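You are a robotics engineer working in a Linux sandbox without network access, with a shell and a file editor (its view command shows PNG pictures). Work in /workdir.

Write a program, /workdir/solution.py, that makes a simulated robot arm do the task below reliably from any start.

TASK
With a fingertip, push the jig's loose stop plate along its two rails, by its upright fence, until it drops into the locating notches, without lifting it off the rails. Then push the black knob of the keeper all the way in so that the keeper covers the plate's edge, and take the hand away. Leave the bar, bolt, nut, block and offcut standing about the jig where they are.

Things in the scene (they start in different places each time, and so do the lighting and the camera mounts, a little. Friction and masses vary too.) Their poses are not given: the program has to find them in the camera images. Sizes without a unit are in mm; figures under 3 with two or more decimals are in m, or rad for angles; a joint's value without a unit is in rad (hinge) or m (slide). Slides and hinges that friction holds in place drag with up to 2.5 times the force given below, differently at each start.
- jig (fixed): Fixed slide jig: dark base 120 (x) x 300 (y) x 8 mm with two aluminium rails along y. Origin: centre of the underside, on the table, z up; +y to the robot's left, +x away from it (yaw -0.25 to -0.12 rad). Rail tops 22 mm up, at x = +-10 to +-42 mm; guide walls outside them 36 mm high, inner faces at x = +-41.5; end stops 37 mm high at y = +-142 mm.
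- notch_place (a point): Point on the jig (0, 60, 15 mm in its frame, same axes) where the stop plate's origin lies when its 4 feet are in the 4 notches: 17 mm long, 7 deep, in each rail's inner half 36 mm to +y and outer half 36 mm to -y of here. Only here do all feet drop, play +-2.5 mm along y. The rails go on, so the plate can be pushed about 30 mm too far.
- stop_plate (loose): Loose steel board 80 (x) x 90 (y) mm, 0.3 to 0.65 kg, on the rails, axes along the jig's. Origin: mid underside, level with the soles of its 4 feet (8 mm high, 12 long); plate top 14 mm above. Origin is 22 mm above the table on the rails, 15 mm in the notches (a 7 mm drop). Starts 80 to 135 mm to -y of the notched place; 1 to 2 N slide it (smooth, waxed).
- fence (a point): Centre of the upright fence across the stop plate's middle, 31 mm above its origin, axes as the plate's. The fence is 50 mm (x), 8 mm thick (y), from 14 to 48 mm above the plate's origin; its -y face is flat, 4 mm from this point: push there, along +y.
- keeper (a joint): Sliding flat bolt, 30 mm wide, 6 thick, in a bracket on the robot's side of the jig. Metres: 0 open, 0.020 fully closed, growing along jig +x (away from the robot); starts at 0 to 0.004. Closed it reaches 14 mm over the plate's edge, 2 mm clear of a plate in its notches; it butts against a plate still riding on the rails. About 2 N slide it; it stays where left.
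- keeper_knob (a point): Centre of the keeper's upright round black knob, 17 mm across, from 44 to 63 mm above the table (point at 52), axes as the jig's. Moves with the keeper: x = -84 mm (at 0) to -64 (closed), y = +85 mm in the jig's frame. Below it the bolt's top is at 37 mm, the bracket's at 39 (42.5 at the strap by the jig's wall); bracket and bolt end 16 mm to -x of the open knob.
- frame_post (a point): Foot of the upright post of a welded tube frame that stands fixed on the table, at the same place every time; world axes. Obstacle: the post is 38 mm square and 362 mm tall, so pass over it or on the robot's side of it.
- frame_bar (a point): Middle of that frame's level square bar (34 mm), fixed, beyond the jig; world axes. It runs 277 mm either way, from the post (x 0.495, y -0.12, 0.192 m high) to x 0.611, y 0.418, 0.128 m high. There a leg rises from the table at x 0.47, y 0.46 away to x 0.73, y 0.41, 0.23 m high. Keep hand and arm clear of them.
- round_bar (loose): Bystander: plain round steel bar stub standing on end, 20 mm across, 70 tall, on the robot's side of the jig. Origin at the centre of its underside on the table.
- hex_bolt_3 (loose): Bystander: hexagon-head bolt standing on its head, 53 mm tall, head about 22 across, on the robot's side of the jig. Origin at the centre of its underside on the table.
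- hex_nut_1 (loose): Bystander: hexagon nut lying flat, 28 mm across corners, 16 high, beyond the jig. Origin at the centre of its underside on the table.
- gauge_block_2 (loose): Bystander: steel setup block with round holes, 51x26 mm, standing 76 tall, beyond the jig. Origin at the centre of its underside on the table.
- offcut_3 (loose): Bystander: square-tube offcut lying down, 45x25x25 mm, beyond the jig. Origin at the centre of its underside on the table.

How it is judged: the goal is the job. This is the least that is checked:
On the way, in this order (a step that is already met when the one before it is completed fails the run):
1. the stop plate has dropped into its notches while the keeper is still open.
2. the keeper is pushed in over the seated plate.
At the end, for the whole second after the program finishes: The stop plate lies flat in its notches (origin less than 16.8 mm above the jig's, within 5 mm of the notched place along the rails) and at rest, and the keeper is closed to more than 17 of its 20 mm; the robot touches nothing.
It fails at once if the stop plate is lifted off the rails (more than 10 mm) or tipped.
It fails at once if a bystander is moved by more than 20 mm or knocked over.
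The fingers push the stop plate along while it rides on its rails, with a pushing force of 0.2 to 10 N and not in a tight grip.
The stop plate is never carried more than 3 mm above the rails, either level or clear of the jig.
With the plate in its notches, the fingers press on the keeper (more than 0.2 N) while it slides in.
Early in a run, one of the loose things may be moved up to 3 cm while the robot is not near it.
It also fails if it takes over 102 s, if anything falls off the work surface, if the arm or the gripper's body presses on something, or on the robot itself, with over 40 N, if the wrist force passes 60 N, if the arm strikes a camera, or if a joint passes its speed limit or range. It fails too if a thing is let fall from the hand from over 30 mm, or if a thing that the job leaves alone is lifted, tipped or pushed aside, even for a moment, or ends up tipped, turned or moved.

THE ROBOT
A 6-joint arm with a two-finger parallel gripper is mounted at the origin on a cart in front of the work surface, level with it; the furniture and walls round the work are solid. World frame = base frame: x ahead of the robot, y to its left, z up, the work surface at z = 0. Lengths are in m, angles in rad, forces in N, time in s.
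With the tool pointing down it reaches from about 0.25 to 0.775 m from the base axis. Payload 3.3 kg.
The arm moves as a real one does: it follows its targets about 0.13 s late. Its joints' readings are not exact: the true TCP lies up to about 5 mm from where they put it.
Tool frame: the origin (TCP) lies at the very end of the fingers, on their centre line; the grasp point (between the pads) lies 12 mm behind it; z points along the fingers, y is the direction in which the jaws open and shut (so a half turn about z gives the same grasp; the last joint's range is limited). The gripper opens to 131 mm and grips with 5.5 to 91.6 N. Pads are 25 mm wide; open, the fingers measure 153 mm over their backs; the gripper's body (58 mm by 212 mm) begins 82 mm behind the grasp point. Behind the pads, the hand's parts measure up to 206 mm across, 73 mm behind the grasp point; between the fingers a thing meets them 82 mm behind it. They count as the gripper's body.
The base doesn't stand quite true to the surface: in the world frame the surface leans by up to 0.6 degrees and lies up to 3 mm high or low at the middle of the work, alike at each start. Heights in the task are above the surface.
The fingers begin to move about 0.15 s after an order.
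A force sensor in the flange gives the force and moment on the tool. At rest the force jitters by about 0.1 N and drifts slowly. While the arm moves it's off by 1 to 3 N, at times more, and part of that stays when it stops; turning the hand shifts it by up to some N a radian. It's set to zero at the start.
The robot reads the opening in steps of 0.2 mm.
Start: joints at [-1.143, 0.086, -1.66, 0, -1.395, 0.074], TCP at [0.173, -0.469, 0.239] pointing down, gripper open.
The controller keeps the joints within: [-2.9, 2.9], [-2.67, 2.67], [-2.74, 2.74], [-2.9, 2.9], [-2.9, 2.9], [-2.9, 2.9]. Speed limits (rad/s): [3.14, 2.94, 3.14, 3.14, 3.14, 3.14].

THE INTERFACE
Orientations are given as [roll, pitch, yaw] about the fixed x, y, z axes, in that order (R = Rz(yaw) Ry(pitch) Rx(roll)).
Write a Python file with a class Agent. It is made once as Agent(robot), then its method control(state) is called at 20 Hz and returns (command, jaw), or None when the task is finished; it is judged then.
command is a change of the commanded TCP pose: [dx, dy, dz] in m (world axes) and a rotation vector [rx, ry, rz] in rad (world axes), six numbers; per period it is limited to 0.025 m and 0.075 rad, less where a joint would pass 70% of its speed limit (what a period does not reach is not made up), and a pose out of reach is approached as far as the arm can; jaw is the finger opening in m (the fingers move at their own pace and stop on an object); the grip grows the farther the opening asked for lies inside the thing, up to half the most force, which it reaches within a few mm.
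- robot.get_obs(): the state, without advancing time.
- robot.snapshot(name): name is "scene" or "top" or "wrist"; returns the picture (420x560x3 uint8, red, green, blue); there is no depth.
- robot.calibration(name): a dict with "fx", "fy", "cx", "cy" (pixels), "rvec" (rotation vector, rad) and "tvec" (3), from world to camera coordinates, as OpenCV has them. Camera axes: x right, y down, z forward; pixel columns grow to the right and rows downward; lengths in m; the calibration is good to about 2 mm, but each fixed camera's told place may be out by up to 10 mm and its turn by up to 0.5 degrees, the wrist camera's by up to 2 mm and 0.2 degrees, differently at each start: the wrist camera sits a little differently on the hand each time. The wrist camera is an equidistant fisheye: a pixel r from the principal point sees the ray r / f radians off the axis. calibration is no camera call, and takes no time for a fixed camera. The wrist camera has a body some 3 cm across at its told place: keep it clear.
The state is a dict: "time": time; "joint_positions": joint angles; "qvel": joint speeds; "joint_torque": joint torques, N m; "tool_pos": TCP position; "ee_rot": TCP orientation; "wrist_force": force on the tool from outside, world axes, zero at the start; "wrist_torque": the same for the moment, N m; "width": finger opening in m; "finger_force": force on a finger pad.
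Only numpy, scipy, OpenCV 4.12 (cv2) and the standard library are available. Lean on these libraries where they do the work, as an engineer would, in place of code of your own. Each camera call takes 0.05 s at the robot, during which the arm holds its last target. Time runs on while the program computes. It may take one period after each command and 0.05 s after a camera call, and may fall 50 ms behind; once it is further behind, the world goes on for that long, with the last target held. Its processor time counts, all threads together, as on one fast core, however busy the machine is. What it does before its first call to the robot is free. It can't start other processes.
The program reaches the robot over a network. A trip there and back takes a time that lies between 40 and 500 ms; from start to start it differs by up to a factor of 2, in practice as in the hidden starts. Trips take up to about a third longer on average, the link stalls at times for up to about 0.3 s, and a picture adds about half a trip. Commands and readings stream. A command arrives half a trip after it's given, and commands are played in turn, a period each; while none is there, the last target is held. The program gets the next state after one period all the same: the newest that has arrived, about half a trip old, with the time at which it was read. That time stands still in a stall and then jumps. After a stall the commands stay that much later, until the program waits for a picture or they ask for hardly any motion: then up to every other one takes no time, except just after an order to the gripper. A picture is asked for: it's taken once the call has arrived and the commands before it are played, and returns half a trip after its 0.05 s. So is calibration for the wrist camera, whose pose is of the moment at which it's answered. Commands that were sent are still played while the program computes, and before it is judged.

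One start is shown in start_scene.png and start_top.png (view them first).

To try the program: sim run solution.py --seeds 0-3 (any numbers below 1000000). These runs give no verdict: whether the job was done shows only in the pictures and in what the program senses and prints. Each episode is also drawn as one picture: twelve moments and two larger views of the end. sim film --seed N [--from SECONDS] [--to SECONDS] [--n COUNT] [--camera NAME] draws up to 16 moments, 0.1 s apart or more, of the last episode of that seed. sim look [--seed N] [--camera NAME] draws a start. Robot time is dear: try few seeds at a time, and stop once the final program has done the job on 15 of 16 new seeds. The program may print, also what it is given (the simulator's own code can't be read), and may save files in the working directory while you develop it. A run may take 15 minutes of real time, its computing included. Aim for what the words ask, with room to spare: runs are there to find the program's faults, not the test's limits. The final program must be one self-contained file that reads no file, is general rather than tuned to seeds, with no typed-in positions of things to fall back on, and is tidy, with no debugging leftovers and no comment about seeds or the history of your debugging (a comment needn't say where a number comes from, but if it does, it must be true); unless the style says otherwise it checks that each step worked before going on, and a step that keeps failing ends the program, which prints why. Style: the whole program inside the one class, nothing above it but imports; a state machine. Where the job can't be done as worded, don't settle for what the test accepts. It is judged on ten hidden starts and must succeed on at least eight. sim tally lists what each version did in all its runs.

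View /workdir/start_scene.png

View /workdir/start_top.png

```bash
cd /workdir; ls -la; sim --help; sim run --help; sim look --help; sim film --help; nproc; python3 -V
```

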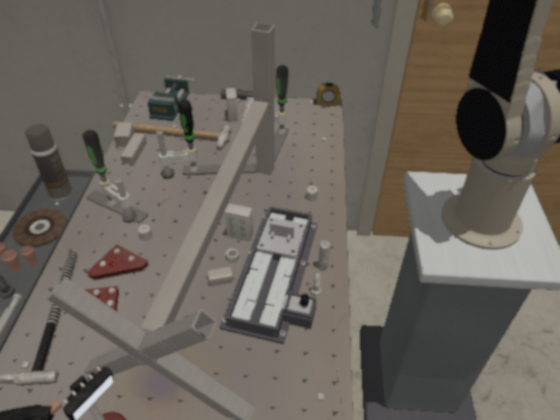

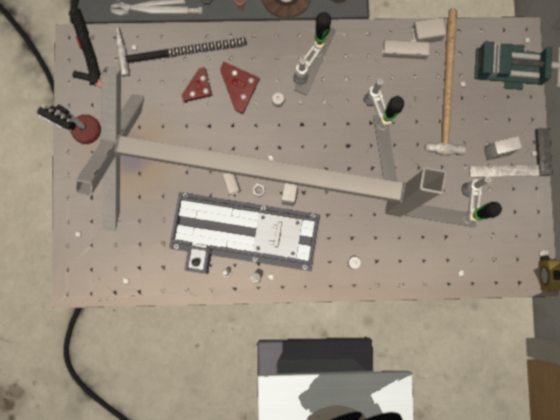

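```text
total 532
drwxr-xr-x  3 agent agent   4096 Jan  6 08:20 .
drwxr-xr-x 23 root  root    4096 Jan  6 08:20 ..
drwxr-xr-x  2 agent agent   4096 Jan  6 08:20 pics
-rw-r--r--  1 agent agent 239740 Jan  1  1970 start_scene.png
-rw-r--r--  1 agent agent 287472 Jan  1  1970 start_top.png
usage: sim [-h] {run,look,film,tally} ...

positional arguments:
  {run,look,film,tally}

options:
  -h, --help            show this help message and exit
usage: sim run [-h] [--seeds SEEDS] [--film] program

positional arguments:
  program

options:
  -h, --help     show this help message and exit
  --seeds SEEDS
  --film
usage: sim look [-h] [--seed SEED] [--camera CAMERA]

options:
  -h, --help       show this help message and exit
  --seed SEED
  --camera CAMERA
usage: sim film [-h] [--seed SEED] [--from START] [--to STOP] [--n N]
                [--camera CAMERA]

options:
  -h, --help       show this help message and exit
  --seed SEED
  --from START
  --to STOP
  --n N
  --camera CAMERA
4
Python 3.13.15
```

```bash
cd /workdir; sim look --seed 1; sim look --seed 1 --camera wrist; sim look --seed 2 --camera top; ls pics; sim tally; python3 -c "import matplotlib, PIL; print('ok')"
```

```text
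picture: /workdir/pics/look_1.png
picture: /workdir/pics/look_2.png
picture: /workdir/pics/look_3.png
look_1.png
look_2.png
look_3.png
no runs yet
Traceback (most recent call last):
  File "<string>", line 1, in <module>
    import matplotlib, PIL; print('ok')
    ^^^^^^^^^^^^^^^^^^^^^^
ModuleNotFoundError: No module named 'matplotlib'
```

View /workdir/pics/look_1.png

View /workdir/pics/look_2.png

View /workdir/pics/look_3.png

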